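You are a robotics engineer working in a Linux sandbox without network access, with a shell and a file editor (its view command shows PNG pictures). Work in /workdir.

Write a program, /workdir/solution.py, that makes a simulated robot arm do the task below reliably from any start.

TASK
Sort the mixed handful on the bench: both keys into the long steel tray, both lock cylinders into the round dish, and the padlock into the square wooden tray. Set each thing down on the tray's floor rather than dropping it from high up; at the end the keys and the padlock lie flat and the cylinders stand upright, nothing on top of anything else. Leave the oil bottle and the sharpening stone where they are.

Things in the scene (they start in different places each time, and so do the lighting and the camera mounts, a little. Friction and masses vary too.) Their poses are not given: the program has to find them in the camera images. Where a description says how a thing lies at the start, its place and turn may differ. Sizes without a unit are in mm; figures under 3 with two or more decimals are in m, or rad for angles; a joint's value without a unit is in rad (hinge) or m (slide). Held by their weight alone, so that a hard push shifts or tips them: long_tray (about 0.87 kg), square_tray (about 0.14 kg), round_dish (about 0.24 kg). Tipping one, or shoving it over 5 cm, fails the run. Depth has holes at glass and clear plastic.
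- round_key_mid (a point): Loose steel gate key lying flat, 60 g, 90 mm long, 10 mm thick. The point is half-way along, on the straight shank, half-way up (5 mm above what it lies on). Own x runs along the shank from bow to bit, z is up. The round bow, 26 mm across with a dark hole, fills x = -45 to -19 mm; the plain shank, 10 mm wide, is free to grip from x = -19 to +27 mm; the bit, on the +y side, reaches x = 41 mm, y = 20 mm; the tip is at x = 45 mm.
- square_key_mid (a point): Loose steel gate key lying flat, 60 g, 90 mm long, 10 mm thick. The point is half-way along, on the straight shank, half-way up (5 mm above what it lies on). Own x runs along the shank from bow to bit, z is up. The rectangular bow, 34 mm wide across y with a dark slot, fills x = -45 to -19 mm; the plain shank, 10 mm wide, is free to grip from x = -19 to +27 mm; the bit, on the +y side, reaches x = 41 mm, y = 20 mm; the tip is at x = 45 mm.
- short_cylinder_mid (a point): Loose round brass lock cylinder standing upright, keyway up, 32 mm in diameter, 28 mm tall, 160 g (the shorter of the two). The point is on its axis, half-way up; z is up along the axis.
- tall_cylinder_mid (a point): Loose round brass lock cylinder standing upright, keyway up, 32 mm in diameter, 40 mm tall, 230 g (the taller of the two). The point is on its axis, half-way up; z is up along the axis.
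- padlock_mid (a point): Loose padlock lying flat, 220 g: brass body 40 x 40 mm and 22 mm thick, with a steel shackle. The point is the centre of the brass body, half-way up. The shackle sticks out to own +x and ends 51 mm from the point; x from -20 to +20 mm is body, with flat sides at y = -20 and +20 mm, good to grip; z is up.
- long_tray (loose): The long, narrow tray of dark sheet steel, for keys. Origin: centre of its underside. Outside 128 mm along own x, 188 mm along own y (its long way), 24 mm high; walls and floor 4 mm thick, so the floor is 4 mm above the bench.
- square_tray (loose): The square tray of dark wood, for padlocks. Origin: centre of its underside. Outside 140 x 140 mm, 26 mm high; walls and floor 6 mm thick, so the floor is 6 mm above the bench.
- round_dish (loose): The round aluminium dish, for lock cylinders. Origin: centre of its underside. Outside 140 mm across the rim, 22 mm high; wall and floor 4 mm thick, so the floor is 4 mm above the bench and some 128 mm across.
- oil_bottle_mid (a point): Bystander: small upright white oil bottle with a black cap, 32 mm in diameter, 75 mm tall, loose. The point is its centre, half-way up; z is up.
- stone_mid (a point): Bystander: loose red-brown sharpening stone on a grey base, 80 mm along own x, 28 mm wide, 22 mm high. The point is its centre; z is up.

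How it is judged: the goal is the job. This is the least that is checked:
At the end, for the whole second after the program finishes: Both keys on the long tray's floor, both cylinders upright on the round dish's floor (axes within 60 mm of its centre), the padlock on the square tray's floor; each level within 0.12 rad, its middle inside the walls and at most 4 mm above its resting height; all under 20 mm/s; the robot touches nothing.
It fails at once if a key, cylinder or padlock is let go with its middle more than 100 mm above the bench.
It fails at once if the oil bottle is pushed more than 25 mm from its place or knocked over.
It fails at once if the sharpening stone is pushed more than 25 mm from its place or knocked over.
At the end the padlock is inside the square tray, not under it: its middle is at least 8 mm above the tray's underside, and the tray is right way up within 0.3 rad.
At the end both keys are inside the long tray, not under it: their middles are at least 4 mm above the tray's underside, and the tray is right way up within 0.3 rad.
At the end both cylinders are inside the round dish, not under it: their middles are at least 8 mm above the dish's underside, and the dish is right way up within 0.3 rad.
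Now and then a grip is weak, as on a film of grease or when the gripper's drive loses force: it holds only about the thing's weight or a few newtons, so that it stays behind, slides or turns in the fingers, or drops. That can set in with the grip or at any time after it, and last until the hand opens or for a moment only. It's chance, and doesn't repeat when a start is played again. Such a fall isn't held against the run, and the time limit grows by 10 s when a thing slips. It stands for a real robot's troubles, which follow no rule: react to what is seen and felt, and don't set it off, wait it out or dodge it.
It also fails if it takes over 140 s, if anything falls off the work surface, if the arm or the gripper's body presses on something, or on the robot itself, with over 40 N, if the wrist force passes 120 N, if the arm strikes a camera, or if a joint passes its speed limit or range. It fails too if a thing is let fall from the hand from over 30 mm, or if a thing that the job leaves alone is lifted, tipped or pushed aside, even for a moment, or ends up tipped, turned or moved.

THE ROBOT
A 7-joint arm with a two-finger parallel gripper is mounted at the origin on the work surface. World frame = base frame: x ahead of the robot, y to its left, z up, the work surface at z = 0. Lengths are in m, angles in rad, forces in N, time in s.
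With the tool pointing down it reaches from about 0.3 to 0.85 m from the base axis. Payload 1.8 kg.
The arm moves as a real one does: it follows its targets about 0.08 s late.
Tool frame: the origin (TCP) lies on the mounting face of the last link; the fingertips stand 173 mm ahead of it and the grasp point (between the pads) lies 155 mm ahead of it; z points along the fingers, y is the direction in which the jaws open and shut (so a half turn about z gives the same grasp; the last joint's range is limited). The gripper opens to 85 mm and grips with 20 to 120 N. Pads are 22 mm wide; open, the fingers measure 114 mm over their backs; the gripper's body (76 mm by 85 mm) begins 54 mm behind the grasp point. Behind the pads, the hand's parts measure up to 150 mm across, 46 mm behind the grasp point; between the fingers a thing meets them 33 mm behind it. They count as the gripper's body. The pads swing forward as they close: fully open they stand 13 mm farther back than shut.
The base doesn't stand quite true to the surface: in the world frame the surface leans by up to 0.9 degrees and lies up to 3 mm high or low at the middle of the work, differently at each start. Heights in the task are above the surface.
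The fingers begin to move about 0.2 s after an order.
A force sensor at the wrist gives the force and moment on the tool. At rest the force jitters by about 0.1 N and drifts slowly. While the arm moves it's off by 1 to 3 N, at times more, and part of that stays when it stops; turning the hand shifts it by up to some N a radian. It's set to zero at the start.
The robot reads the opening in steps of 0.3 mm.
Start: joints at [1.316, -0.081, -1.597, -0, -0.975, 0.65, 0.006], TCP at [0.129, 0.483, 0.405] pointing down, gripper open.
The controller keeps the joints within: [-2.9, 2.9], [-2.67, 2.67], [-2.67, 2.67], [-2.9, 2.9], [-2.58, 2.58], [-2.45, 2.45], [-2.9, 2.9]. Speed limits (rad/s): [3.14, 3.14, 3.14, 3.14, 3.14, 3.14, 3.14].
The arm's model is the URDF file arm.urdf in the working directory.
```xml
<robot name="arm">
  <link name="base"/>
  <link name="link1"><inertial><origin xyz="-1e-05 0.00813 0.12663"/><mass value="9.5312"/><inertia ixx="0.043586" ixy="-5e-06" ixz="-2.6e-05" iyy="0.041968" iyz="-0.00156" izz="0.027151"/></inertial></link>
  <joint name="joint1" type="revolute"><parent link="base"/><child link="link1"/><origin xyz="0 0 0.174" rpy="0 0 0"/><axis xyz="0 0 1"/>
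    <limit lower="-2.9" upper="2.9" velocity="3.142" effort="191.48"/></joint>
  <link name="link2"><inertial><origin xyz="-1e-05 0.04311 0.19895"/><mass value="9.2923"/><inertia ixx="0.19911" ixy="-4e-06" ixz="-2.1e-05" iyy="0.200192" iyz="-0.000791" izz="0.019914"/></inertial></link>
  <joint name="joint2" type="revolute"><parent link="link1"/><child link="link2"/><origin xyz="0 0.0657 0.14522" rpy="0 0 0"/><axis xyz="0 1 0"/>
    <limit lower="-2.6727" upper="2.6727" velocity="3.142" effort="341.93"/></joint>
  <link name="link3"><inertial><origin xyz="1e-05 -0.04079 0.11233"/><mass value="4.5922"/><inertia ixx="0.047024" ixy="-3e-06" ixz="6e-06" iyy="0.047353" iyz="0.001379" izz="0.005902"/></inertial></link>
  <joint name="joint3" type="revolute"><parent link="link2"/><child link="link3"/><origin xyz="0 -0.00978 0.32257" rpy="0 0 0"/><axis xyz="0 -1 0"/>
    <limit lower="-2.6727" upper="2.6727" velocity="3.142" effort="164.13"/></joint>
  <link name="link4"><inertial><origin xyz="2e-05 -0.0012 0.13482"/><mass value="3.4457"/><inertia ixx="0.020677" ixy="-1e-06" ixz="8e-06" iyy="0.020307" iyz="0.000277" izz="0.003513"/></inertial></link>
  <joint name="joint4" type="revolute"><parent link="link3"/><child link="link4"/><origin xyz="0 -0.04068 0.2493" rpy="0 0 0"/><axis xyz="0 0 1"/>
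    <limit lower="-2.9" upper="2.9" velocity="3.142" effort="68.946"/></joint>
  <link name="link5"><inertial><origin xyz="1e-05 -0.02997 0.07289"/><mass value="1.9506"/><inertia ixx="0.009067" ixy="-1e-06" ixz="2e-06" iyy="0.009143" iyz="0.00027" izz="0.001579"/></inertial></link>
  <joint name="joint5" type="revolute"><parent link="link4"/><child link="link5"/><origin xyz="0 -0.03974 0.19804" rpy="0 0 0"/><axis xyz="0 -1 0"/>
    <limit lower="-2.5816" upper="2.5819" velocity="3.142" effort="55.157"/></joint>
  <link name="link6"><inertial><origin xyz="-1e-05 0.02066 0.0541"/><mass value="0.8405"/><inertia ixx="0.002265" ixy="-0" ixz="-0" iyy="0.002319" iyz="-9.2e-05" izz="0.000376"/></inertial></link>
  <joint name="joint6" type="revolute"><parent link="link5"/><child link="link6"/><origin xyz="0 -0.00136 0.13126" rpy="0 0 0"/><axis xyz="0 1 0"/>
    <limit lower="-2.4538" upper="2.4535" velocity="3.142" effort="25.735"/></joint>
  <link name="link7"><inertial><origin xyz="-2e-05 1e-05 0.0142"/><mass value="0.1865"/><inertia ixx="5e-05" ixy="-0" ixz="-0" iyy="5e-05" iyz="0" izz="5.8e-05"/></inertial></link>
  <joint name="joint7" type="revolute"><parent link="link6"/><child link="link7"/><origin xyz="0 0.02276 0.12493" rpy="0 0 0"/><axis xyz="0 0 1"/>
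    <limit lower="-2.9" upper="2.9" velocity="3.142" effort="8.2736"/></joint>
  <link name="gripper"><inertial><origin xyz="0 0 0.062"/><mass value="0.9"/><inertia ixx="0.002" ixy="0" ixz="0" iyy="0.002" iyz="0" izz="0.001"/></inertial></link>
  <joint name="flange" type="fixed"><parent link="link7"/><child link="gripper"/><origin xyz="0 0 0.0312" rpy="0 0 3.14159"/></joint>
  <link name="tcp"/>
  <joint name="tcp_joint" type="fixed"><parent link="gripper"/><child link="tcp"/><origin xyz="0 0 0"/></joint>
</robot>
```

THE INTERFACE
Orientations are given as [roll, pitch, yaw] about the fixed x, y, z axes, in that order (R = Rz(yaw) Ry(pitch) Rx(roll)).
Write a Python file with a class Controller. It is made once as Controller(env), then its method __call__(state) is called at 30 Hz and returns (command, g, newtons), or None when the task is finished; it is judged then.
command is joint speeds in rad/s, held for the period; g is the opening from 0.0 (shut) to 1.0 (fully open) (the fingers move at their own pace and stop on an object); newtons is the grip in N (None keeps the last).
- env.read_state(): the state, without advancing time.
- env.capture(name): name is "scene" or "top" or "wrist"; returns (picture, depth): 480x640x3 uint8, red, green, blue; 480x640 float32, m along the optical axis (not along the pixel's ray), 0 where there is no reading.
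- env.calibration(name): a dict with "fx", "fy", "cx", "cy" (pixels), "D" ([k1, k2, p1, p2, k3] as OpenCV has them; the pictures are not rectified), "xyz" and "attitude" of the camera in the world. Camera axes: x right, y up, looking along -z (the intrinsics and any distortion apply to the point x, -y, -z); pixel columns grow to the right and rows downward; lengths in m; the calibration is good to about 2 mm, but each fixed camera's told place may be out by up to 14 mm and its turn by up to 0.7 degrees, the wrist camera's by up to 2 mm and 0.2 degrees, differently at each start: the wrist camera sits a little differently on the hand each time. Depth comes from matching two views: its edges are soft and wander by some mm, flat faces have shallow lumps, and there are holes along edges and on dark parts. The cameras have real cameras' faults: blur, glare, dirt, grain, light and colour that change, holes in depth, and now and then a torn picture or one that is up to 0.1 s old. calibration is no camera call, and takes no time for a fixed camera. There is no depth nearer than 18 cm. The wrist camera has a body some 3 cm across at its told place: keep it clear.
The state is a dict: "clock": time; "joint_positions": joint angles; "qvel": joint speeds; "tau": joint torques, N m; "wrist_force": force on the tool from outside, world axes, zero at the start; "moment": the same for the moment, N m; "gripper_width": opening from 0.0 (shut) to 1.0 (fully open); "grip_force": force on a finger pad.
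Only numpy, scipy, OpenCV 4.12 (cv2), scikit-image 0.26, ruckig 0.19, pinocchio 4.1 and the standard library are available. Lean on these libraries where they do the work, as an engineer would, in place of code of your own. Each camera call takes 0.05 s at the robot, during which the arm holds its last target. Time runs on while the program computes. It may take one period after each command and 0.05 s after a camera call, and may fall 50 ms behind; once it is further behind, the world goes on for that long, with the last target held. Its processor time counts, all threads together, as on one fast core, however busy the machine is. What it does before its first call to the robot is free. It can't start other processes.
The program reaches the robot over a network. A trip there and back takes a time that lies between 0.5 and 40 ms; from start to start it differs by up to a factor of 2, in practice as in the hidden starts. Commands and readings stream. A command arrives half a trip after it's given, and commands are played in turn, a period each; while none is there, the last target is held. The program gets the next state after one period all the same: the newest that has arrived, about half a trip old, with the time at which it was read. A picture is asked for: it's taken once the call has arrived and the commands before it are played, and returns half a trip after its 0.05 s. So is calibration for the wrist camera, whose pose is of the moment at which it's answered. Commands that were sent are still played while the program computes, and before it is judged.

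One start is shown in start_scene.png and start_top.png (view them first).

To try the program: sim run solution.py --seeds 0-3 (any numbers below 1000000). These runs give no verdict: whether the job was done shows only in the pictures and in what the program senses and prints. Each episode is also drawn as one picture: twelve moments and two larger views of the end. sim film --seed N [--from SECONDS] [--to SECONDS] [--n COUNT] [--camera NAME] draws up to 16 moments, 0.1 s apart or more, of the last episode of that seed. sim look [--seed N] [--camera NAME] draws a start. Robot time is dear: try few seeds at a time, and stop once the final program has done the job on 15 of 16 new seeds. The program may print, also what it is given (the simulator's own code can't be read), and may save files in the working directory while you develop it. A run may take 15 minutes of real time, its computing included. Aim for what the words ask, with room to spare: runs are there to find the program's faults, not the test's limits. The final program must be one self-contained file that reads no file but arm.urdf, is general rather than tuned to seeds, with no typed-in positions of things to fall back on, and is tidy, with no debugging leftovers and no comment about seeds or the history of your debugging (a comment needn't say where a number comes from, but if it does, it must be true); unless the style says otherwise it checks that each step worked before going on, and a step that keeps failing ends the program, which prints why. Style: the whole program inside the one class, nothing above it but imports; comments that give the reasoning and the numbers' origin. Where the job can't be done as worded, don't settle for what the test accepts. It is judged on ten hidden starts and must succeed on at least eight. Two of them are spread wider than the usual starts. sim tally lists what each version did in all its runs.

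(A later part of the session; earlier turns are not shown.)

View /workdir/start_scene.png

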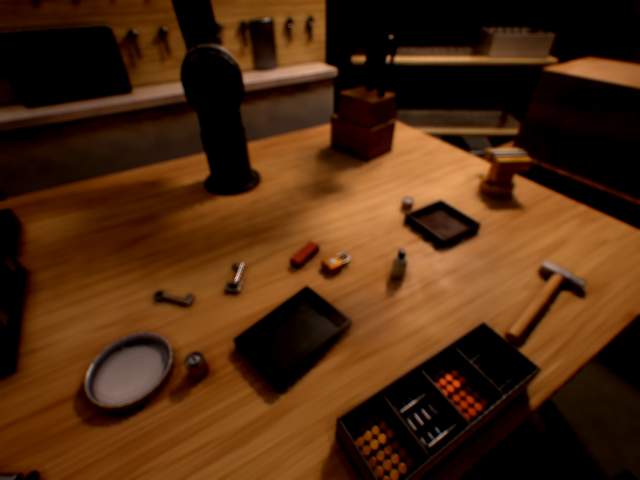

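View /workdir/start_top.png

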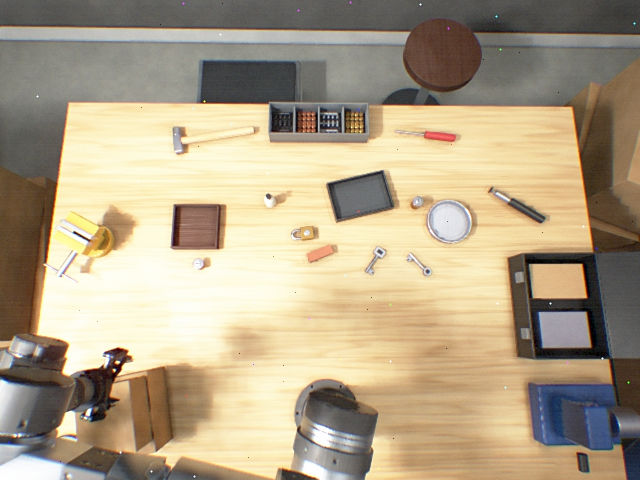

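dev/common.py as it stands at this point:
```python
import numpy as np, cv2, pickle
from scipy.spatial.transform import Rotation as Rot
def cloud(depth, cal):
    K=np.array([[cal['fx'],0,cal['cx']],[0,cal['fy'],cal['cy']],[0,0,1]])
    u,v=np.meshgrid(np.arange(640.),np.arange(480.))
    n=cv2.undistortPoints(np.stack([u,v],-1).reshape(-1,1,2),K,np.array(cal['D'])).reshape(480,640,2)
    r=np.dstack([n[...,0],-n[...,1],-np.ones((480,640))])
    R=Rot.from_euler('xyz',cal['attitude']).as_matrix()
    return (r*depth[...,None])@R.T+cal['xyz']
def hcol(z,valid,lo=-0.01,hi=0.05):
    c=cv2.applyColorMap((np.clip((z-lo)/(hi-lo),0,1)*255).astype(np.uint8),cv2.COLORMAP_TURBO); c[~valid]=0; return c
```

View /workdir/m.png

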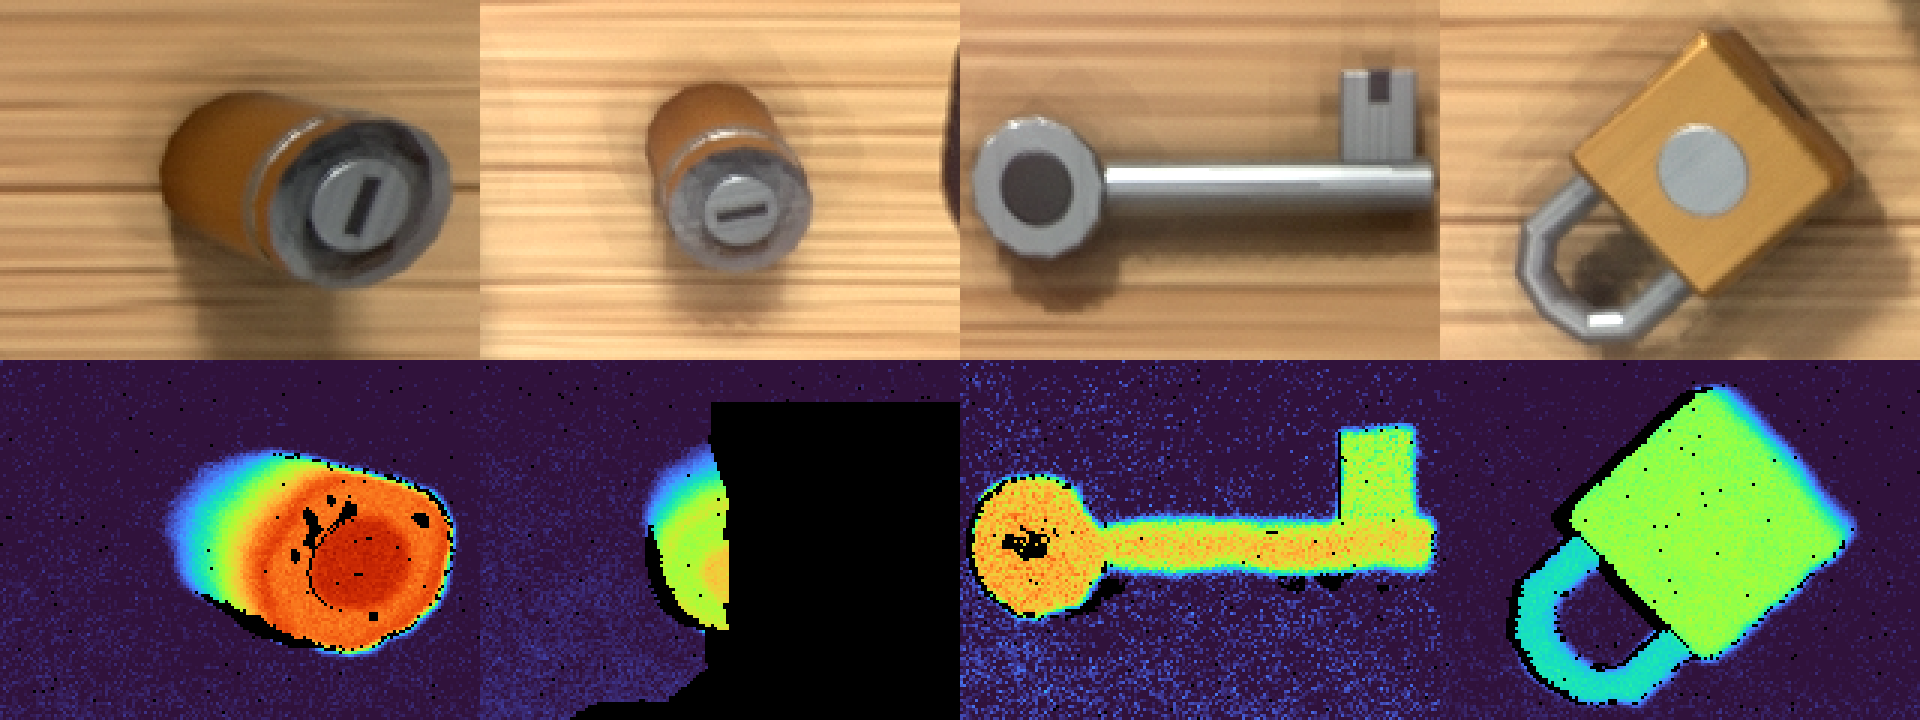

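```bash
cd /workdir; cat > solution.py <<'E'
import itertools
from types import SimpleNamespace

import cv2
import numpy as np
import pinocchio as pin
from ruckig import ControlInterface, InputParameter, Ruckig, Trajectory
from scipy.interpolate import CubicSpline
from scipy.spatial.transform import Rotation
from skimage.feature import peak_local_max


class Controller:
    """Sorts two keys, two lock cylinders and a padlock into their trays.

    The wrist camera's depth is turned into height maps of the bench, and the task's shapes are
    fitted to them. Each thing then goes round one loop: look at it from close by, and unless it
    rests properly in its tray, move it there. The look that checks a move is also the start of
    the next try, so a thing that slipped, fell or toppled is simply found and moved again.

    The job is a generator that yields one joint speed command per period. A step that keeps
    failing raises RuntimeError, which ends the program with the reason printed.

    A hand pose is (x, y, z, yaw, tilt) in the bench's frame (z = 0 on the bench): the place of
    the shut fingertips, the heading of the tool's x axis, and the lean about the jaws' axis.
    """

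    # The robot, from the task's description.
    DT = 1 / 30
    START = np.array([1.316, -0.081, -1.597, 0.0, -0.975, 0.65, 0.006])
    JOINT_RANGE = np.array([2.9, 2.67, 2.67, 2.9, 2.58, 2.45, 2.9]) - 0.06   # kept off the stops
    JOINT_SPEED = 2.0          # two thirds of the limit
    TIP = 0.173
    OPEN = 0.085
    FIRM, LIGHT = 60.0, 20.0   # grips: for carrying, and the least, which lets a thing settle
    CAMERA = np.array([0.076, -0.020, 0.031])   # in the tool frame, as its calibration gives it

    # Height maps cover all that the arm can reach in front of it.
    CELL = 0.002
    CORNER = np.array([0.08, -0.76])
    SIZE = (430, 760)
    LAYER = 0.008              # height step of the clearance field

    # Fingertip heights. A key that swings on end hangs 45 mm below the grip and must still clear
    # the 26 mm walls; at that height every thing's middle stays below the task's 100 mm.
    CARRY_Z = 0.072
    LOOK_Z = 0.135             # over the 75 mm bottle, with all things beyond depth's 18 cm
    TRAY_LOOK_Z = 0.22         # a whole tray fits the picture
    SURVEY_Z = 0.33            # the picture spans the arm's reach

    MATCH = 0.33               # worst misfit accepted: 0 is a perfect fit, 0.5 is bare bench
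    TRIES = 5                  # moves of one thing before giving up

    def __init__(self, env):
        self.model = pin.buildModelFromUrdf("arm.urdf")
        self.data = self.model.createData()
        self.tcp = self.model.getFrameId("tcp")
        self.env = env
        self.state = None
        self.bench = pin.SE3.Identity()
        self.q = self.START.copy()     # the arm's target: the start plus all speeds commanded
        hand = self.hand_frame(self.q)
        self.pose = np.r_[hand.translation, np.arctan2(*hand.rotation[1::-1, 0]), 0.0]
        self.opening, self.grip = self.OPEN, self.FIRM
        self.rays = None
        self.cells = np.moveaxis(np.indices(self.SIZE), 0, -1) * self.CELL + self.CORNER
        self.fixed = np.zeros(self.SIZE, np.float32)   # heights of all that is to be left alone
        self.describe_scene()
        self.steps = self.job()

    def __call__(self, state):
        self.state = state
        try:
            return next(self.steps), self.opening / self.OPEN, self.grip
        except StopIteration:
            print("Done: all five things were seen resting in their trays.")
        except RuntimeError as reason:
            print(f"Giving up: {reason}.")
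        return None

    # ------------------------------------------------------------------ the job

    def job(self):
        # The hand starts just above a tall box, so it rises before it goes anywhere.
        yield from self.move_z(self.SURVEY_Z, 0.4)
        yield from self.take_stock()
        waiting = list(self.things)
        while waiting:
            waiting.sort(key=lambda thing: np.linalg.norm(thing.at.xy - self.pose[:2]))
            yield from self.sort(waiting.pop(0))
        # A later move or fall may have upset a thing already sorted: go round until all is well.
        for _ in range(3):
            upset = yield from self.inspect()
            if not upset:
                return
            for thing in upset:
                yield from self.sort(thing)
        raise RuntimeError("the sorted things keep being upset")

    def take_stock(self):
        """Find the trays and things; whatever else stands on the bench is an obstacle."""
        for shift in (0.0, -0.08, 0.06):
            heights = yield from self.survey(shift)
            for item in self.trays + self.things:
                item.at = None
            for item in self.trays + self.things:
                rest = self.without_others(heights, item)
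                fits = [fit for fit in self.search(item.shapes[0], rest, item.shapes[1:item.faces])
                        if abs(fit.lift) < 0.006]
                item.at = fits[0] if fits else None
            missing = [item.name for item in self.trays + self.things if item.at is None]
            if not missing:
                known = self.grow(self.draw(self.trays + self.things, floors=True), 0.012) > 0
                others = cv2.medianBlur(np.nan_to_num(heights), 3)
                self.fixed = np.where(known | (others < 0.007), 0, others).astype(np.float32)
                return
        raise RuntimeError("could not find the " + ", ".join(missing))

    def sort(self, thing):
        """Move one thing until it is seen resting in its tray."""
        for moves in itertools.count():
            yield from self.locate(thing)
            if self.is_sorted(thing):
                return
            if moves == self.TRIES:
                raise RuntimeError(f"the {thing.name} is not in place after {moves} tries")
            trouble = yield from self.transfer(thing)
            if trouble:
                print(f"{self.state['clock']:.1f} s: the {thing.name} {trouble}; looking again.")

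    def inspect(self):
        """Look into every tray once more; returns the things that are not as they should be."""
        upset = []
        across = np.sign(self.pose[1])
        for tray in sorted(self.trays, key=lambda tray: -across * tray.at.xy[1]):
            heights = yield from self.look(tray.at.xy, self.TRAY_LOOK_Z)
            upset += [thing for thing in self.things if thing.tray is tray
                      and not (self.find(thing, heights, 0.03) and self.is_sorted(thing))]
        return upset

    def is_sorted(self, thing):
        """Level on its tray's floor and inside the walls, by less than the task allows."""
        at, tray = thing.at, thing.tray
        inside = self.inside(tray, at.xy) > 0.012
        return inside and not at.shape.lying and at.lift < 0.0035 and at.slope < 0.1

    def transfer(self, thing):
        """Pick a thing up and set it down. Returns what went wrong, or None."""
        grasp = yield from self.choose_grasp(thing)
        field = self.clearance_field(thing)
        place = self.choose_place(thing, grasp, field)
        route = self.choose_route(thing, grasp, place, field)
        trouble = yield from self.pick(thing, grasp)
        if not trouble:
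            trouble = yield from self.carry(thing, grasp, route, place)
        yield from self.set_fingers(grasp.opening)
        yield from self.move_z(self.LOOK_Z, 0.3)
        if self.pose[4]:
            yield from self.move(np.r_[self.pose[:4], 0.0])
        return trouble

    def pick(self, thing, grasp):
        """Go down round the thing and shut the fingers. Returns what went wrong, or None."""
        self.opening = grasp.opening
        low = grasp.pose[2]
        yield from self.move(self.at_height(grasp.pose, self.LOOK_Z))
        yield from self.move_z(low + 0.045, 0.3)
        yield from self.settle()
        # A key is only 10 mm thick and the camera's height is out by up to 2 mm, so for a key
        # the fingertips feel for the surface and back off from it.
        if (yield from self.lower(low + (0.004 if grasp.feel else 0.0), 0.04)):
            if self.pose[2] > low + 0.005:
                return "could not be reached, as a finger met something"
            yield from self.move_z(self.pose[2] + 0.002, 0.05)
        elif grasp.feel and (yield from self.lower(low - 0.006, 0.012)):
            yield from self.move_z(self.pose[2] + 0.0015, 0.05)
        self.grip = self.FIRM
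        yield from self.set_fingers(0.0)
        if abs(self.width() - grasp.width) > 0.005:
            return f"was not gripped (the fingers stopped at {1e3 * self.width():.0f} mm)"
        return None

    def carry(self, thing, grasp, route, place):
        """Lift, carry and set down. Returns what went wrong, or None."""
        gripped = self.width()
        place = self.at_height(place, place[2] + self.pose[2] - grasp.pose[2])

        def lost():
            thing.at.xy = self.hand_frame(self.state["joint_positions"]).translation[:2]
            return self.width() < gripped - 0.005

        # Slow enough that a cylinder which slips out lands without toppling: tipping the tall
        # one over its edge takes about 0.35 m/s.
        if ((yield from self.move_z(route[0, 2], 0.15, lost))
                or (yield from self.follow(route, 0.22, lost))):
            return "slipped out of the fingers"
        yield from self.settle()
        met = yield from self.lower(place[2] + 0.008, 0.04)
        if met:
            # It hangs low or askew. In a light grip the floor can push it back level.
            self.grip = self.LIGHT
            yield from self.wait(0.3)
        yield from self.lower(place[2] - 0.005, 0.015, 20.0 if met else 4.0)
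        return "shifted in the fingers" if met else None

    # ------------------------------------------------------------------ shapes

    def describe_scene(self):
        """Top surfaces of the trays and things. Sizes are the task's, but for the key's bit and
        the padlock's shackle, whose heights and widths were read off depth pictures."""
        def box(x, y, x0, x1, y0, y1):
            return (x >= x0) & (x <= x1) & (y >= y0) & (y <= y1)

        def key(side):
            # One bow for both keys, between the round and the square one in width.
            return lambda x, y: np.maximum(
                0.010 * (box(x, y, -0.045, -0.019, -0.015, 0.015)
                         | box(x, y, -0.045, 0.045, -0.005, 0.005)),
                0.008 * box(x, side * y, 0.027, 0.041, 0, 0.020))

        def padlock(x, y):
            shackle = (x > 0) & (np.abs(np.hypot(np.maximum(x - 0.035, 0), y) - 0.0125) < 0.0035)
            return np.maximum(0.022 * box(x, y, -0.02, 0.02, -0.02, 0.02), 0.015 * shackle)

        def cylinder(length):
            def on_side(x, y):
                crest = 0.016 + np.sqrt(np.maximum(0.016 ** 2 - y * y, 0))
                return crest * box(x, y, -length / 2, length / 2, -0.016, 0.016)
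            return [self.shape(lambda x, y: length * (np.hypot(x, y) <= 0.016), 0),
                    self.shape(on_side, np.pi, lying=True)]

        def tray(name, depth_inside, wall, height, period):
            def walls(x, y):
                # Depth shows a thin wall some 3 mm thicker than it is.
                return height * (np.abs(depth_inside(x, y) + wall / 2) < wall / 2 + 0.0015)
            return SimpleNamespace(name=name, shapes=[self.shape(walls, period)], faces=1,
                                   at=None, depth_inside=depth_inside, floor=wall)

        def thing(name, kind, shapes, faces, tray, width, height):
            return SimpleNamespace(name=name, kind=kind, shapes=shapes, faces=faces, tray=tray,
                                   width=width, height=height, at=None)

        long_tray = tray("long tray", lambda x, y: np.minimum(0.060 - abs(x), 0.090 - abs(y)),
                         0.004, 0.024, np.pi)
        square = tray("square tray", lambda x, y: 0.064 - np.maximum(abs(x), abs(y)),
                      0.006, 0.026, np.pi / 2)
        dish = tray("round dish", lambda x, y: 0.065 - np.hypot(x, y), 0.004, 0.022, 0)
        keys = [self.shape(key(side), 2 * np.pi) for side in (1, -1)]   # a fall may flip a key
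        self.trays = [long_tray, square, dish]
        self.things = [
            thing("padlock", "padlock", [self.shape(padlock, 2 * np.pi)], 1, square, 0.040, 0.022),
            thing("tall cylinder", "cylinder", cylinder(0.040), 1, dish, 0.032, 0.040),
            thing("short cylinder", "cylinder", cylinder(0.028), 1, dish, 0.032, 0.028),
            thing("first key", "key", keys, 1, long_tray, 0.010, 0.010),
            thing("second key", "key", keys, 1, long_tray, 0.010, 0.010)]

    def shape(self, surface, period, lying=False):
        """A surface as sample points: its own, and an 8 mm border that has to be bare."""
        axis = np.arange(-0.11, 0.1101, 0.001)
        x, y = np.meshgrid(axis, axis, indexing="ij")
        z = surface(x, y).astype(np.float32)
        near = cv2.distanceTransform(np.uint8(z == 0), cv2.DIST_L2, 3) <= 8
        deep = cv2.distanceTransform(np.uint8(z > 0), cv2.DIST_L2, 3) >= 3
        pitch = 2 if near.sum() < 6000 else 4
        used = np.zeros_like(near)
        used[::pitch, ::pitch] = near[::pitch, ::pitch]
        points, own = np.c_[x[used], y[used]], z[used] > 0
        return SimpleNamespace(
            surface=surface, lying=lying, top=float(z.max()), points=points, own=own,
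            core=deep[used], z=cv2.GaussianBlur(z, (0, 0), 1.0)[used],
            weights=np.where(own, 0.5 / own.sum(), 0.5 / (~own).sum()).astype(np.float32),
            radius=np.linalg.norm(points, axis=1).max(),
            yaws=np.arange(0, max(period, 0.01), np.radians(10)))

    @staticmethod
    def turn(points, yaw):
        """Points (..., 2) turned about the vertical."""
        c, s = np.cos(yaw), np.sin(yaw)
        x, y = points[..., 0], points[..., 1]
        return np.stack([c * x - s * y, s * x + c * y], -1)

    def own_frame(self, item, xy):
        return np.moveaxis(self.turn(xy - item.at.xy, -item.at.yaw), -1, 0)

    def inside(self, tray, xy):
        """How far points lie inside a tray's walls."""
        return tray.depth_inside(*self.own_frame(tray, xy))

    def floor_at(self, xy):
        """Height of the bench or tray floor under points."""
        return sum(tray.floor * (self.inside(tray, xy) > -tray.floor)
                   for tray in self.trays if tray.at)

    def window(self, xy, radius):
        """The part of a map round a point."""
        low, high = (np.clip((xy + r - self.CORNER) / self.CELL, 0, self.SIZE).astype(int)
                     for r in (-radius, radius))
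        return np.s_[low[0]:high[0], low[1]:high[1]]

    def draw(self, items, floors=False):
        """Height map of trays and things where they were last seen."""
        heights = np.zeros(self.SIZE, np.float32)
        for item in items:
            if item.at:
                part = self.window(item.at.xy, item.at.shape.radius)
                z = item.at.shape.surface(*self.own_frame(item, self.cells[part]))
                if hasattr(item, "tray"):
                    z = z + (z > 0) * (self.floor_at(item.at.xy) + max(item.at.lift, 0))
                elif floors:
                    z = np.maximum(z, item.floor * (self.inside(item, self.cells[part]) > 0))
                heights[part] = np.maximum(heights[part], z)
        return heights

    def obstacles(self, item):
        """Height map of everything but one item."""
        others = [other for other in self.trays + self.things if other is not item]
        return np.maximum(self.fixed, self.draw(others))

    def grow(self, heights, margin):
        size = 2 * round(margin / self.CELL) + 1
        return cv2.dilate(heights, cv2.getStructuringElement(cv2.MORPH_ELLIPSE, (size, size)))

    # ------------------------------------------------------------------ seeing

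    def capture(self):
        """A wrist picture with its points in the bench's frame."""
        picture, depth = self.env.capture("wrist")
        told = self.env.calibration("wrist")
        lens = np.array([[told["fx"], 0, told["cx"]], [0, told["fy"], told["cy"]], [0, 0, 1]])
        if self.rays is None:
            pixels = np.indices(depth.shape, np.float32)[::-1].reshape(2, -1).T
            flat = cv2.undistortPoints(pixels[:, None], lens, np.asarray(told["D"]))[:, 0]
            self.rays = np.c_[flat[:, 0], -flat[:, 1], -np.ones(len(flat))].reshape(480, 640, 3)
        camera = self.bench.inverse() * pin.SE3(
            Rotation.from_euler("xyz", told["attitude"]).as_matrix(), np.asarray(told["xyz"]))
        # Soft edges hang points in the air behind a thing; they show as steep steps in depth.
        smooth = cv2.medianBlur(depth, 3)
        step = cv2.morphologyEx(smooth, cv2.MORPH_GRADIENT, np.ones((3, 3), np.uint8))
        good = (depth > 0) & (step < 0.012)
        points = (self.rays[good] * smooth[good, None]) @ camera.rotation.T + camera.translation
        return SimpleNamespace(points=points, colours=picture[good], eye=camera.translation)

    @staticmethod
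    def bench_plane(points):
        """(a, b, c) of z = a x + b y + c through the bench, which fills most of any view."""
        points = points[np.abs(points[:, 2]) < 0.03]
        if len(points) < 200:
            raise RuntimeError("the wrist camera does not see the bench")
        terms = np.c_[points[:, :2], np.ones(len(points))]
        plane = np.array([0, 0, np.percentile(points[:, 2], 30)])
        for band in (0.008, 0.005, 0.003, 0.002, 0.0015, 0.0015):
            near = np.abs(terms @ plane - points[:, 2]) < band
            plane = np.linalg.lstsq(terms[near], points[near, 2], rcond=None)[0]
        return plane

    def height_map(self, view):
        """Mean height over the bench in each cell; NaN where nothing was seen."""
        points = view.points
        bare = points[::23][self.floor_at(points[::23, :2]) == 0]
        plane = self.bench_plane(bare)
        z = points[:, 2] - points[:, :2] @ plane[:2] - plane[2]
        index = np.rint((points[:, :2] - self.CORNER) / self.CELL).astype(int)
        within = np.all((index >= 0) & (index < self.SIZE), axis=1)
        index, count = np.ravel_multi_index(index[within].T, self.SIZE), np.prod(self.SIZE)
        with np.errstate(invalid="ignore"):
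            mean = np.bincount(index, z[within], count) / np.bincount(index, minlength=count)
        return mean.reshape(self.SIZE).astype(np.float32)

    def survey(self, shift=0.0):
        """Height map of the whole reach from a row of overlapping views. The first survey also
        sets the bench's frame."""
        self.opening = self.OPEN
        yield from self.move_z(self.SURVEY_Z, 0.4)
        views = []
        # The picture's long side runs away from the robot; each view covers 0.35 m across.
        row = np.linspace(0.47, -0.5, 5) + shift
        for y in row if self.pose[1] > 0 else row[::-1]:
            yield from self.move(np.array([0.53 + shift / 2, y, self.SURVEY_Z, np.pi / 2, 0]))
            yield from self.wait(0.35)
            views.append(self.capture())
        if self.bench.isIdentity():
            a, b, c = self.bench_plane(np.vstack([view.points[::23] for view in views]))
            self.bench = pin.SE3(pin.exp3(np.array([b, -a, 0])), np.array([0, 0, c]))
            for view in views:
                view.points = (view.points - self.bench.translation) @ self.bench.rotation
        # Each cell is taken from the view that looks most nearly straight down on it.
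        heights, nearest = np.full(self.SIZE, np.nan, np.float32), np.full(self.SIZE, np.inf)
        for view in views:
            seen = self.height_map(view)
            aside = np.abs(self.cells[..., 1] - view.eye[1])
            better = ~np.isnan(seen) & (aside < nearest)
            heights[better], nearest[better] = seen[better], aside[better]
        return heights

    def view_from(self, eye, z):
        """Take a picture with the camera over a point and the fingers open out of its way."""
        self.opening = self.OPEN
        yaw = np.arctan2(eye[1], eye[0])
        xy = eye - self.turn(self.CAMERA[:2] * [1, -1], yaw)
        xy *= np.clip(np.linalg.norm(xy), 0.25, 0.80) / np.linalg.norm(xy)
        yield from self.move(np.r_[xy, z, yaw, 0])
        yield from self.wait(0.35)   # the arm lags by 0.08 s and a picture may be 0.1 s old
        return self.capture()

    def look(self, xy, z):
        """Height map round a point; the trays in it are fitted anew, in case one was nudged."""
        # The camera leans towards the fingers, so it stands a little beyond the point.
        beyond = 0.15 * (z + self.TIP - self.CAMERA[2])
        heights = self.height_map((yield from self.view_from(
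            xy * (1 + beyond / np.linalg.norm(xy)), z)))
        for tray in self.trays:
            if np.linalg.norm(tray.at.xy - xy) < 0.1:
                fit = self.refine(tray.at.shape, heights, tray.at.xy, tray.at.yaw)
                if fit.misfit < self.MATCH and fit.seen > 0.7:
                    tray.at = fit
        return heights

    def without_others(self, heights, item):
        """Heights over the bench or tray floor, with the other known objects blanked out."""
        others = self.grow(self.obstacles(item), 0.004)
        rest = np.where((others > 0) & (heights < others + 0.005), np.nan, heights)
        for tray in self.trays:
            if tray.at and tray is not item:
                part = self.window(tray.at.xy, tray.at.shape.radius)
                rest[part] -= tray.floor * (self.inside(tray, self.cells[part]) > 0)
        return rest

    def sample(self, heights, points):
        index = ((points - self.CORNER) / self.CELL).astype(np.float32)
        return cv2.remap(heights, index[..., 1], index[..., 0], cv2.INTER_LINEAR,
                         borderValue=np.nan)

    def refine(self, shape, heights, xy, yaw):
        """Best fit of a shape near a pose, by a grid search that narrows."""
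        def misfit(z):
            # Height above the shape's top is free, so that a thing propped on a wall still
            # matches by its outline. Cells not seen count neither for nor against.
            error = np.abs(np.minimum(z, shape.top) - shape.z) / (0.7 * shape.top)
            return np.nan_to_num(np.minimum(error, 1), nan=0.4) @ shape.weights

        turns = (0, -1, 1) if len(shape.yaws) > 1 else (0,)
        grid = np.array(list(itertools.product((0, -1, 1), (0, -1, 1), turns)))
        pose = np.r_[xy, yaw]
        for step in (0.003, 0.003, 0.002, 0.002, 0.001, 0.001, 0.0005, 0.0005):
            poses = pose + step * grid * [1, 1, 1 / shape.radius]
            z = self.sample(heights, self.turn(shape.points, poses[:, 2:]) + poses[:, None, :2])
            misfits = misfit(z)
            best = misfits.argmin()
            pose = poses[best]
        # What height is left over tells whether the thing rests level on the floor.
        core = shape.core & ~np.isnan(z[best])
        points, excess = shape.points[core], (z[best] - shape.z)[core]
        lift = slope = 1.0
        if len(points) > 10:
            lift = np.median(excess)
            kept = np.abs(excess - lift) <= np.percentile(np.abs(excess - lift), 85)
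            terms = np.c_[points[kept], np.ones(kept.sum())]
            slope = np.hypot(*np.linalg.lstsq(terms, excess[kept], rcond=None)[0][:2])
        return SimpleNamespace(shape=shape, xy=pose[:2], yaw=pose[2], misfit=misfits[best],
                               lift=lift, slope=slope, seen=np.mean(~np.isnan(z[best])))

    def search(self, shapes, heights, xy=np.array([0.5, 0.0]), radius=1.0):
        """Acceptable fits of any of the shapes within a radius of a point, best first."""
        fits = []
        for shape in shapes:
            # Correlation on a map of half the resolution proposes poses.
            part = self.window(xy, radius + shape.radius)
            raised = np.clip(heights[part] / (0.6 * shape.top), 0, 1)
            raised = cv2.blur(np.nan_to_num(raised, nan=0.2), (2, 2))[1::2, 1::2]
            half = int(shape.radius / (2 * self.CELL)) + 1
            scores = []
            for yaw in shape.yaws:
                kernel = np.zeros((2 * half + 1,) * 2, np.float32)
                index = np.rint(self.turn(shape.points, yaw) / (2 * self.CELL)).astype(int) + half
                np.add.at(kernel, tuple(index.T), np.where(shape.own, 1, -1) * shape.weights)
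                scores.append(cv2.filter2D(raised, -1, kernel, borderType=cv2.BORDER_CONSTANT))
            for i, j in peak_local_max(np.max(scores, 0), 4, 0.08, num_peaks=8):
                yaw = shape.yaws[np.argmax([score[i, j] for score in scores])]
                start = self.cells[part][2 * i, 2 * j] + self.CELL / 2
                fits.append(self.refine(shape, heights, start, yaw))
        fits = [fit for fit in fits
                if fit.misfit < self.MATCH and np.linalg.norm(fit.xy - xy) < radius]
        # Height counts as well as outline: it is all that tells the cylinders apart.
        return sorted(fits, key=lambda fit: fit.misfit + 8 * abs(fit.lift))

    def find(self, thing, heights, radius):
        """Update a thing's pose from a height map; False if it is not there."""
        fits = self.search(thing.shapes, self.without_others(heights, thing), thing.at.xy, radius)
        if fits:
            thing.at = fits[0]
        return bool(fits)

    def locate(self, thing):
        """Get a close view of a thing, searching ever wider if it is not where it was."""
        for wider in (self.SURVEY_Z, self.SURVEY_Z, None, None):
            aim = thing.at.xy
            in_tray = self.floor_at(aim) > 0
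            heights = yield from self.look(aim, self.TRAY_LOOK_Z if in_tray else self.LOOK_Z)
            if self.find(thing, heights, 0.12):
                if np.linalg.norm(thing.at.xy - aim) < 0.05:
                    return
            elif wider:
                self.find(thing, (yield from self.look(aim, wider)), 0.4)
            else:
                self.find(thing, (yield from self.survey()), 1.0)
        raise RuntimeError(f"the {thing.name} is nowhere to be seen")

    def keyway_heading(self, thing):
        """Which way a lying cylinder's keyway faces: that end is grey steel, the other brass."""
        at, colourful = thing.at, []
        for heading in (at.yaw, at.yaw + np.pi):
            axis = np.array([np.cos(heading), np.sin(heading)])
            view = yield from self.view_from(at.xy + 0.09 * axis, self.TRAY_LOOK_Z)
            offset = view.points - np.r_[at.xy, self.floor_at(at.xy) + at.lift + 0.016]
            along, across = self.turn(offset[:, :2], -heading).T
            face = (np.abs(along - thing.height / 2) < 0.007) & (np.hypot(across, offset[:, 2]) < 0.012)
            colours = view.colours[face].astype(float) + 1
            # A face without depth is a dark one, and so the steel one.
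            colourful.append(np.median(colours[:, 0] / colours[:, 2]) if face.sum() > 5 else 1.0)
        return at.yaw + np.pi * np.argmin(colourful)

    # ------------------------------------------------------------------ planning

    @staticmethod
    def rotation(yaw, tilt):
        return pin.rpy.rpyToMatrix(np.pi, float(tilt), float(yaw))

    @staticmethod
    def at_height(pose, z):
        return np.r_[pose[:2], z, pose[3:]]

    @staticmethod
    def twist(pose):
        """The hand's yaw from straight out, which is what the last joint has to supply."""
        return (pose[..., 3] - np.arctan2(pose[..., 1], pose[..., 0]) + np.pi) % (2 * np.pi) - np.pi

    def hand_points(self, opening):
        """Points on the hand's outside, from the fingertips, in the tool's axes. Sizes are the
        task's, but for the thin ends of the fingers and the links, judged from pictures."""
        def block(xs, ys, backs):
            return [(x, y, -back) for x in xs for y in ys for back in backs]

        inner, span = opening / 2, np.linspace
        knuckle = 0.064 + 0.011 * opening / self.OPEN
        side = np.array(
            block(span(-0.011, 0.011, 5), inner + span(0, 0.009, 3), (0, 0.009))
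            + block(span(-0.011, 0.011, 4), [inner + 0.0145], (0.018, 0.028))
            + block(span(-0.018, 0.018, 4), inner + span(0.01, 0.026, 2), (0.038, 0.050))
            + block(span(-0.018, 0.018, 3), span(0.03, knuckle, 4), (0.060, 0.085))
            + block(span(-0.038, 0.038, 5), span(0.008, 0.043, 3), (0.072, 0.10, 0.14, 0.18)))
        camera = self.CAMERA - [0, 0, self.TIP] + 0.018 * np.array(
            list(itertools.product((-1, 0, 1), (-1, 0, 1), (1,))))
        return np.vstack([side, side * [1, -1, 1], camera])

    def clearance_field(self, thing):
        """For each height, how far it is sideways to anything taller, the thing itself apart."""
        heights = self.obstacles(thing)
        return np.stack([cv2.distanceTransform(np.uint8(heights <= z), cv2.DIST_L2, 5)
                         for z in np.arange(18) * self.LAYER]) * self.CELL

    def clearance(self, field, poses, points):
        """Least sideways gap of points fixed to the hand, for each of the poses."""
        gaps = np.empty(len(poses))
        angles, group = np.unique(poses[:, 3:].round(2), axis=0, return_inverse=True)
        for k, (yaw, tilt) in enumerate(angles):
            placed = poses[group == k, None, :3] + points @ self.rotation(yaw, tilt).T
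            layer = np.clip((placed[..., 2] - 0.003) // self.LAYER, 0, len(field) - 1).astype(int)
            cell = np.rint((placed[..., :2] - self.CORNER) / self.CELL).astype(int)
            cell = np.clip(cell, 0, np.array(self.SIZE) - 1)
            gaps[group == k] = field[layer, cell[..., 0], cell[..., 1]].min(axis=1)
        return gaps

    def reachable(self, pose):
        """Whether the arm can go from here to above a pose, and down to it."""
        above = self.at_height(pose, self.LOOK_Z)
        there = self.joint_path(self.line(self.pose, above), self.q)
        return there is not None and self.joint_path(self.line(above, pose), there[-1]) is not None

    def choose_grasp(self, thing):
        """The grasp with room for the hand that is nearest to the ideal one."""
        heading = (yield from self.keyway_heading(thing)) if thing.at.shape.lying else None
        at, field = thing.at, self.clearance_field(thing)
        propped = at.lift > 0.0035
        bottom = self.floor_at(at.xy) + (at.lift if propped else 0.0)
        options = []

        def offer(tip, yaw, tilt, penalty):
            for flip, play in itertools.product((0, 1), (0.020, 0.010)):
                pose = np.r_[tip, yaw + np.pi * flip, -tilt if flip else tilt]
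                opening = thing.width + play
                gap = self.clearance(field, pose[None], self.hand_points(opening))[0]
                # Room beyond 12 mm is worth nothing more, and the wrist is best left untwisted.
                score = (min(gap, 0.012) - penalty - 0.3 * (0.020 - play)
                         - 0.001 * abs(self.twist(pose)) - 0.02 * (gap < 0.003))
                options.append((score, pose, opening))

        def from_above(along, tips, yaw, penalty):
            tip = np.r_[at.xy + self.turn(np.array([along, 0]), at.yaw), bottom + tips]
            offer(tip, yaw, 0.0, penalty)

        if thing.kind == "key":
            # The 22 mm pads fit on the free shank when centred between x = -8 and 16 mm.
            for along in (0.0, -0.005, 0.007, 0.013):
                from_above(along, 0.0 if propped else 0.0015, at.yaw, 0.2 * abs(along))
        elif thing.kind == "padlock":
            for along, tips in itertools.product((0.002, -0.007, 0.011), (0.005, 0.012)):
                from_above(along, tips, at.yaw, 0.3 * abs(along - 0.002) + 0.5 * (tips - 0.005))
        elif heading is None:
            for yaw, tips in itertools.product(np.arange(12) * np.pi / 12,
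                                               (0.005, thing.height - 0.012)):
                from_above(0.0, tips, yaw, 0.3 * (tips - 0.005))
        else:
            # Gripped leaning 45 degrees over the keyway end, a lying cylinder stands once the
            # hand leans 45 degrees the other way. The pads' corners clear the floor both times
            # if the tips reach 7 mm past a point on the axis 18 mm from the foot.
            axis = np.array([np.cos(heading), np.sin(heading), 0])
            point = np.r_[at.xy, bottom + 0.016] + (0.018 - thing.height / 2) * axis
            offer(point - 0.007 * (axis + [0, 0, 1]) / np.sqrt(2), heading, np.pi / 4, 0.0)
            from_above(0.0, 0.007, at.yaw, 0.01)   # failing that, take it to where there is room
        for _, pose, opening in sorted(options, key=lambda option: -option[0]):
            if self.reachable(pose):
                outline = self.turn(at.shape.points[at.shape.own][::3], at.yaw) + at.xy
                body = np.c_[outline, np.full(len(outline), bottom)]
                if at.shape.lying:
                    body = np.vstack([body, body + [0, 0, 0.032]])
                return SimpleNamespace(
                    pose=pose, opening=opening, width=thing.width,
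                    feel=thing.kind == "key" and not propped,
                    held=(body - pose[:3]) @ self.rotation(*pose[3:]))
        raise RuntimeError(f"the {thing.name} is out of reach")

    def choose_place(self, thing, grasp, field):
        """The hand's pose for setting a thing down where it and the fingers have most room."""
        tray, tilt = thing.tray, -grasp.pose[4]
        grid = np.moveaxis(np.indices((37, 37)) - 18, 0, -1).reshape(-1, 2)
        if thing.at.shape.lying and not tilt:
            # A cylinder that cannot be stood up from where it lies goes on to open bench.
            spots = thing.at.xy + 0.012 * grid
            radius = np.linalg.norm(spots, axis=1)
            spots = spots[(self.floor_at(spots) == 0) & (radius > 0.35) & (radius < 0.65)]
            floor, room, first_yaw = 0.0, 0.07, 0.0
            bonus = -0.05 * np.linalg.norm(spots - thing.at.xy, axis=1)
        else:
            spots = tray.at.xy + self.turn(0.004 * grid, tray.at.yaw)
            depth = self.inside(tray, spots)
            floor, room, first_yaw = tray.floor, 0.03, tray.at.yaw
            # The first of two keeps to one side: 44 mm along the long tray, 28 mm out in the dish.
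            x, y = self.own_frame(tray, spots)
            aside = abs(y) > 0.043 if thing.kind == "key" else np.hypot(x, y) > 0.027
            first = any(other.tray is tray and self.inside(tray, other.at.xy) < 0
                        for other in self.things if other is not thing)
            usable = (depth > 0.02) & (aside | (not first))
            spots, bonus = spots[usable], 0.02 * depth[usable]
        z = floor - (grasp.held @ self.rotation(0, tilt).T)[:, 2].min()
        yaws = first_yaw + np.arange(16) * np.pi / 8
        poses = np.array([(*spot, z, yaw, tilt) for spot in spots for yaw in yaws])
        gaps = self.clearance(field, poses, np.vstack([grasp.held, self.hand_points(grasp.opening)]))
        twist = self.twist(poses)
        scores = (np.minimum(gaps, room) + np.repeat(bonus, len(yaws))
                  - 0.001 * np.abs(twist - self.twist(grasp.pose)) - (np.abs(twist) > 2.5))
        for best in np.argsort(-scores)[:60]:
            if gaps[best] > 0.002 and self.reachable(poses[best]):
                return poses[best]
        raise RuntimeError(f"there is no room to set down the {thing.name}")

    def choose_route(self, thing, grasp, place, field):
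        """A curve at carrying height that keeps the hand clear, and as far as it can leaves
        bare bench under the thing in case it drops."""
        straight = self.line(self.at_height(grasp.pose, self.CARRY_Z),
                             self.at_height(place, self.CARRY_Z))
        points = np.vstack([grasp.held, grasp.held + [0, 0, 0.03], self.hand_points(self.OPEN / 2)])
        to_fixed = cv2.distanceTransform(np.uint8(self.fixed == 0), cv2.DIST_L2, 5) * self.CELL
        chord = straight[-1, :2] - straight[0, :2]
        sideways = self.turn(chord, np.pi / 2) / max(np.linalg.norm(chord), 0.1)
        s = np.linspace(0, 1, len(straight))[:, None]
        routes = []
        for a, b in itertools.product(np.linspace(-0.36, 0.36, 13), repeat=2):
            route = straight.copy()
            route[:, :2] += 3 * s * (1 - s) * (a * (1 - s) + b * s) * sideways   # a Bezier curve
            radius = np.linalg.norm(route[:, :2], axis=1)
            if radius.min() >= min(0.29, *radius[[0, -1]]) and radius.max() <= max(0.78, *radius[[0, -1]]):
                routes.append(route)
        routes = np.array(routes)
        gaps = self.clearance(field, routes.reshape(-1, 5), points).reshape(len(routes), -1)
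        xy = routes[..., :2]
        risk = (1 + 2 * (self.sample(field[0], xy) < 0.045) + 2 * (self.floor_at(xy) > 0)
                + 8 * (self.sample(to_fixed, xy) < 0.075))
        costs = (np.sum(risk[:, 1:] * np.linalg.norm(np.diff(xy, axis=1), axis=2), axis=1)
                 + 100 * np.maximum(0.025 - gaps, 0).mean(axis=1) + 10 * (gaps.min(axis=1) < 0.004))
        start = self.joint_path(self.line(self.pose, straight[0]), self.q)
        for best in np.argsort(costs):
            if start is not None and self.joint_path(routes[best], start[-1]) is not None:
                return routes[best]
        raise RuntimeError(f"there is no way to carry the {thing.name}")

    # ------------------------------------------------------------------ moving

    def hand_frame(self, q):
        """The fingertips' frame over the bench."""
        pin.framesForwardKinematics(self.model, self.data, np.asarray(q))
        tips = pin.SE3(np.eye(3), np.array([0, 0, self.TIP]))
        return self.bench.inverse() * self.data.oMf[self.tcp] * tips

    def line(self, start, end):
        """Poses along a straight line, bent out where it would pass close to the base. The
        twist changes evenly, which keeps the last joint within its range."""
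        poses = np.linspace(start, end, 31)
        radius = np.linalg.norm(poses[:, :2], axis=1)
        s = np.linspace(0, 1, len(poses))
        inward = max(min(radius[0], radius[-1], 0.3) - radius.min(), 0)
        poses[:, :2] *= (1 + inward * 4 * s * (1 - s) / radius)[:, None]
        poses[:, 3] = (np.arctan2(poses[:, 1], poses[:, 0])
                       + np.linspace(self.twist(start), self.twist(end), len(poses)))
        return poses

    def joint_path(self, poses, q):
        """Joint angles along poses, starting from q; None if the arm cannot follow them."""
        path = []
        for pose in poses:
            turn = self.rotation(*pose[3:])
            goal = self.bench * pin.SE3(turn, pose[:3] - self.TIP * turn[:, 2])
            # Joints 5 and 6 are parallel. Fixing joint 6 by the reach settles the spare freedom:
            # its angle at the start at the start's reach, and stretching out from there.
            q = q.copy()
            q[5] = self.START[5] + 1.8 * (np.linalg.norm(goal.translation[:2]) - 0.5)
            free = [0, 1, 2, 3, 4, 6]
            for _ in range(12):
                jacobian = pin.computeFrameJacobian(self.model, self.data, q, self.tcp,
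                                                    pin.LOCAL_WORLD_ALIGNED)[:, free]
                now = pin.updateFramePlacement(self.model, self.data, self.tcp)
                error = np.r_[goal.translation - now.translation,
                              pin.log3(goal.rotation @ now.rotation.T)]
                if np.abs(error).max() < 1e-6:
                    break
                q[free] += np.clip(np.linalg.solve(jacobian, error), -0.3, 0.3)
            else:
                return None
            if np.any(np.abs(q) > self.JOINT_RANGE) or (path and np.abs(q - path[-1]).max() > 0.5):
                return None
            path.append(q)
        return np.array(path)

    def follow(self, poses, speed, stop=None, accel=1.2):
        """Move smoothly along poses. Brakes early, and returns True, once stop() holds."""
        path = self.joint_path(poses, self.q)
        if path is None:
            raise RuntimeError(f"the arm cannot reach {poses[-1].round(3)}")
        s = np.linspace(0, 1, len(poses))
        joints = CubicSpline(s, path + np.outer(1 - s, self.q - path[0]))
        hand = CubicSpline(s, poses)
        length = max(np.linalg.norm(hand(s, 1)[:, :3], axis=1).max(), 1e-4)
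        sweep = max(np.abs(joints(s, 1)).max(), 1e-4)
        plan, timing = InputParameter(1), Trajectory(1)
        plan.current_position, plan.target_position = [0.0], [1.0]
        plan.max_velocity = [min(speed / length, self.JOINT_SPEED / sweep)]
        plan.max_acceleration = [min(accel / length, 5 / sweep)]
        plan.max_jerk = [7 * plan.max_acceleration[0]]
        Ruckig(1).calculate(plan, timing)
        t, stopped = 0.0, False
        while t < timing.duration:
            t += self.DT
            now = timing.at_time(min(t, timing.duration))
            along = min(now[0][0], 1.0)
            speeds = (joints(along) - self.q) / self.DT
            self.q, self.pose = joints(along), hand(along)
            yield speeds
            if stop and not stopped and stop():
                plan.current_position, plan.current_velocity, plan.current_acceleration = now
                plan.control_interface = ControlInterface.Velocity
                plan.max_jerk = [4 * plan.max_jerk[0]]
                Ruckig(1).calculate(plan, timing)
                t, stopped = 0.0, True
        return stopped

    def move(self, pose, speed=0.6, stop=None):
        return (yield from self.follow(self.line(self.pose, pose), speed, stop))

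    def move_z(self, z, speed, stop=None):
        return (yield from self.move(self.at_height(self.pose, z), speed, stop))

    def lower(self, z, speed, newtons=4.0):
        """Go down until the hand bears on something; True if it does. The force is taken from
        its value just before, as the sensor's zero wanders by some newtons."""
        zero = self.state["wrist_force"][2]
        met = []

        def bearing():
            if self.state["wrist_force"][2] - zero > newtons:
                met.append(self.hand_frame(self.state["joint_positions"]).translation[2])
            return bool(met)

        yield from self.move_z(z, speed, bearing)
        if met:
            yield from self.move_z(met[0], 0.05)   # the target ran ahead: take the load off
        return bool(met)

    def wait(self, seconds):
        for _ in range(round(seconds / self.DT)):
            yield np.zeros(7)

    def settle(self):
        """Wait, though not long, for the arm to come within a millimetre of its target."""
        yield from self.wait(0.15)
        for _ in range(15):
            tips = self.hand_frame(self.state["joint_positions"]).translation
            if np.linalg.norm(tips - self.pose[:3]) < 0.001:
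                return
            yield np.zeros(7)

    def width(self):
        return self.state["gripper_width"] * self.OPEN

    def set_fingers(self, opening):
        """Order an opening and wait until the fingers, which start 0.2 s late, have stopped."""
        self.opening = opening
        yield from self.wait(0.3)
        for _ in range(15):
            before = self.width()
            yield from self.wait(0.1)
            if abs(self.width() - before) < 0.0005:
                return
E
python3 - <<'E'
import re
s=open('/workdir/solution.py').read()
s=s.replace('''self.search(item.shapes[0], rest, item.shapes[1:item.faces])
                        if abs(fit.lift) < 0.006]''','''self.search(item.shapes[:1], rest) if abs(fit.lift) < 0.006]''')
s=s.replace(''' faces=1,
                                   at=None,''',''' at=None,
                                  ''')
s=s.replace("shapes, faces, tray","shapes, tray").replace("faces=faces, ","").replace("], 1, square","], square").replace("), 1, dish","), dish").replace("keys, 1, long","keys, long")
open('/workdir/solution.py','w').write(s)
E
cat > dev/off.py <<'E'
import sys,time; sys.path.insert(0,'/workdir')
from common import *
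from solution import Controller
class Env:
    def __init__(s,v): s.v=list(v)
    def capture(s,n): s.c=s.v.pop(0); return s.c[0]
    def calibration(s,n): return s.c[1]
def run(g):
    try:
        while True: next(g)
    except StopIteration as e: return e.value
def show(c):
    for i in c.trays+c.things:
        a=i.at; print(i.name, a and f'{a.xy.round(4)} yaw {a.yaw:.2f} mis {a.misfit:.3f} lift {a.lift*1e3:.1f} slope {a.slope:.3f} seen {a.seen:.2f}')
if __name__=='__main__':
  T=[]
  for f in sys.argv[1:]:
    top,views=pickle.load(open(f,'rb'))
    c=Controller(Env(views)); t=time.process_time()
    sv=c.survey
    def survey(shift=0):
        global H
        H=yield from sv(shift); print('survey',time.process_time()-t); return H
    c.survey=survey
    run(c.take_stock()); print(time.process_time()-t); show(c)
    T.append(np.hstack([hcol(np.nan_to_num(H),~np.isnan(H),-0.005,0.045),hcol(c.obstacles(None),H!=9,-0.005,0.045)])[::-1,::-1])
    for k in range(4):
        h=c.height_map(c.capture())
        for th in c.things:
            t=time.process_time()
            if c.find(th,h,0.12): a=th.at; print('  close',th.name,f'{a.xy.round(4)} yaw {a.yaw:.2f} mis {a.misfit:.3f} lift {a.lift*1e3:.1f} slope {a.slope:.3f} seen {a.seen:.2f}',a.shape.lying,round(time.process_time()-t,2))
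    for th in c.things:
        t=time.process_time(); g=run(c.choose_grasp(th)); fl=c.clearance_field(th); t1=time.process_time(); p=c.choose_place(th,g,fl); t2=time.process_time(); r=c.choose_route(th,g,p,fl); print(th.name,g.pose.round(3),g.opening,p.round(3),t1-t,t2-t1,time.process_time()-t2)
  cv2.imwrite('m.png',np.vstack(T))
E
python3 dev/off.py data/s0.pkl data/s1.pkl
```

View /workdir/m.png

```text
Traceback (most recent call last):
  File "/workdir/dev/off.py", line 25, in <module>
    run(c.take_stock()); print(time.process_time()-t); show(c)
    ~~~^^^^^^^^^^^^^^^^
  File "/workdir/dev/off.py", line 10, in run
    while True: next(g)
                ~~~~^^^
  File "/workdir/solution.py", line 103, in take_stock
    heights = yield from self.survey(shift)
              ^^^^^^^^^^^^^^^^^^^^^^^^^^^^^
  File "/workdir/dev/off.py", line 23, in survey
    H=yield from sv(shift); print('survey',time.process_time()-t); return H
      ^^^^^^^^^^^^^^^^^^^^
  File "/workdir/solution.py", line 388, in survey
    seen = self.height_map(view)
  File "/workdir/solution.py", line 359, in height_map
    plane = self.bench_plane(bare)
  File "/workdir/solution.py", line 345, in bench_plane
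    points = points[np.abs(points[:, 2]) < 0.03]
             ~~~~~~^^^^^^^^^^^^^^^^^^^^^^^^^^^^^
IndexError: boolean index did not match indexed array along axis 1; size of axis is 9539 but size of corresponding boolean axis is 3
```

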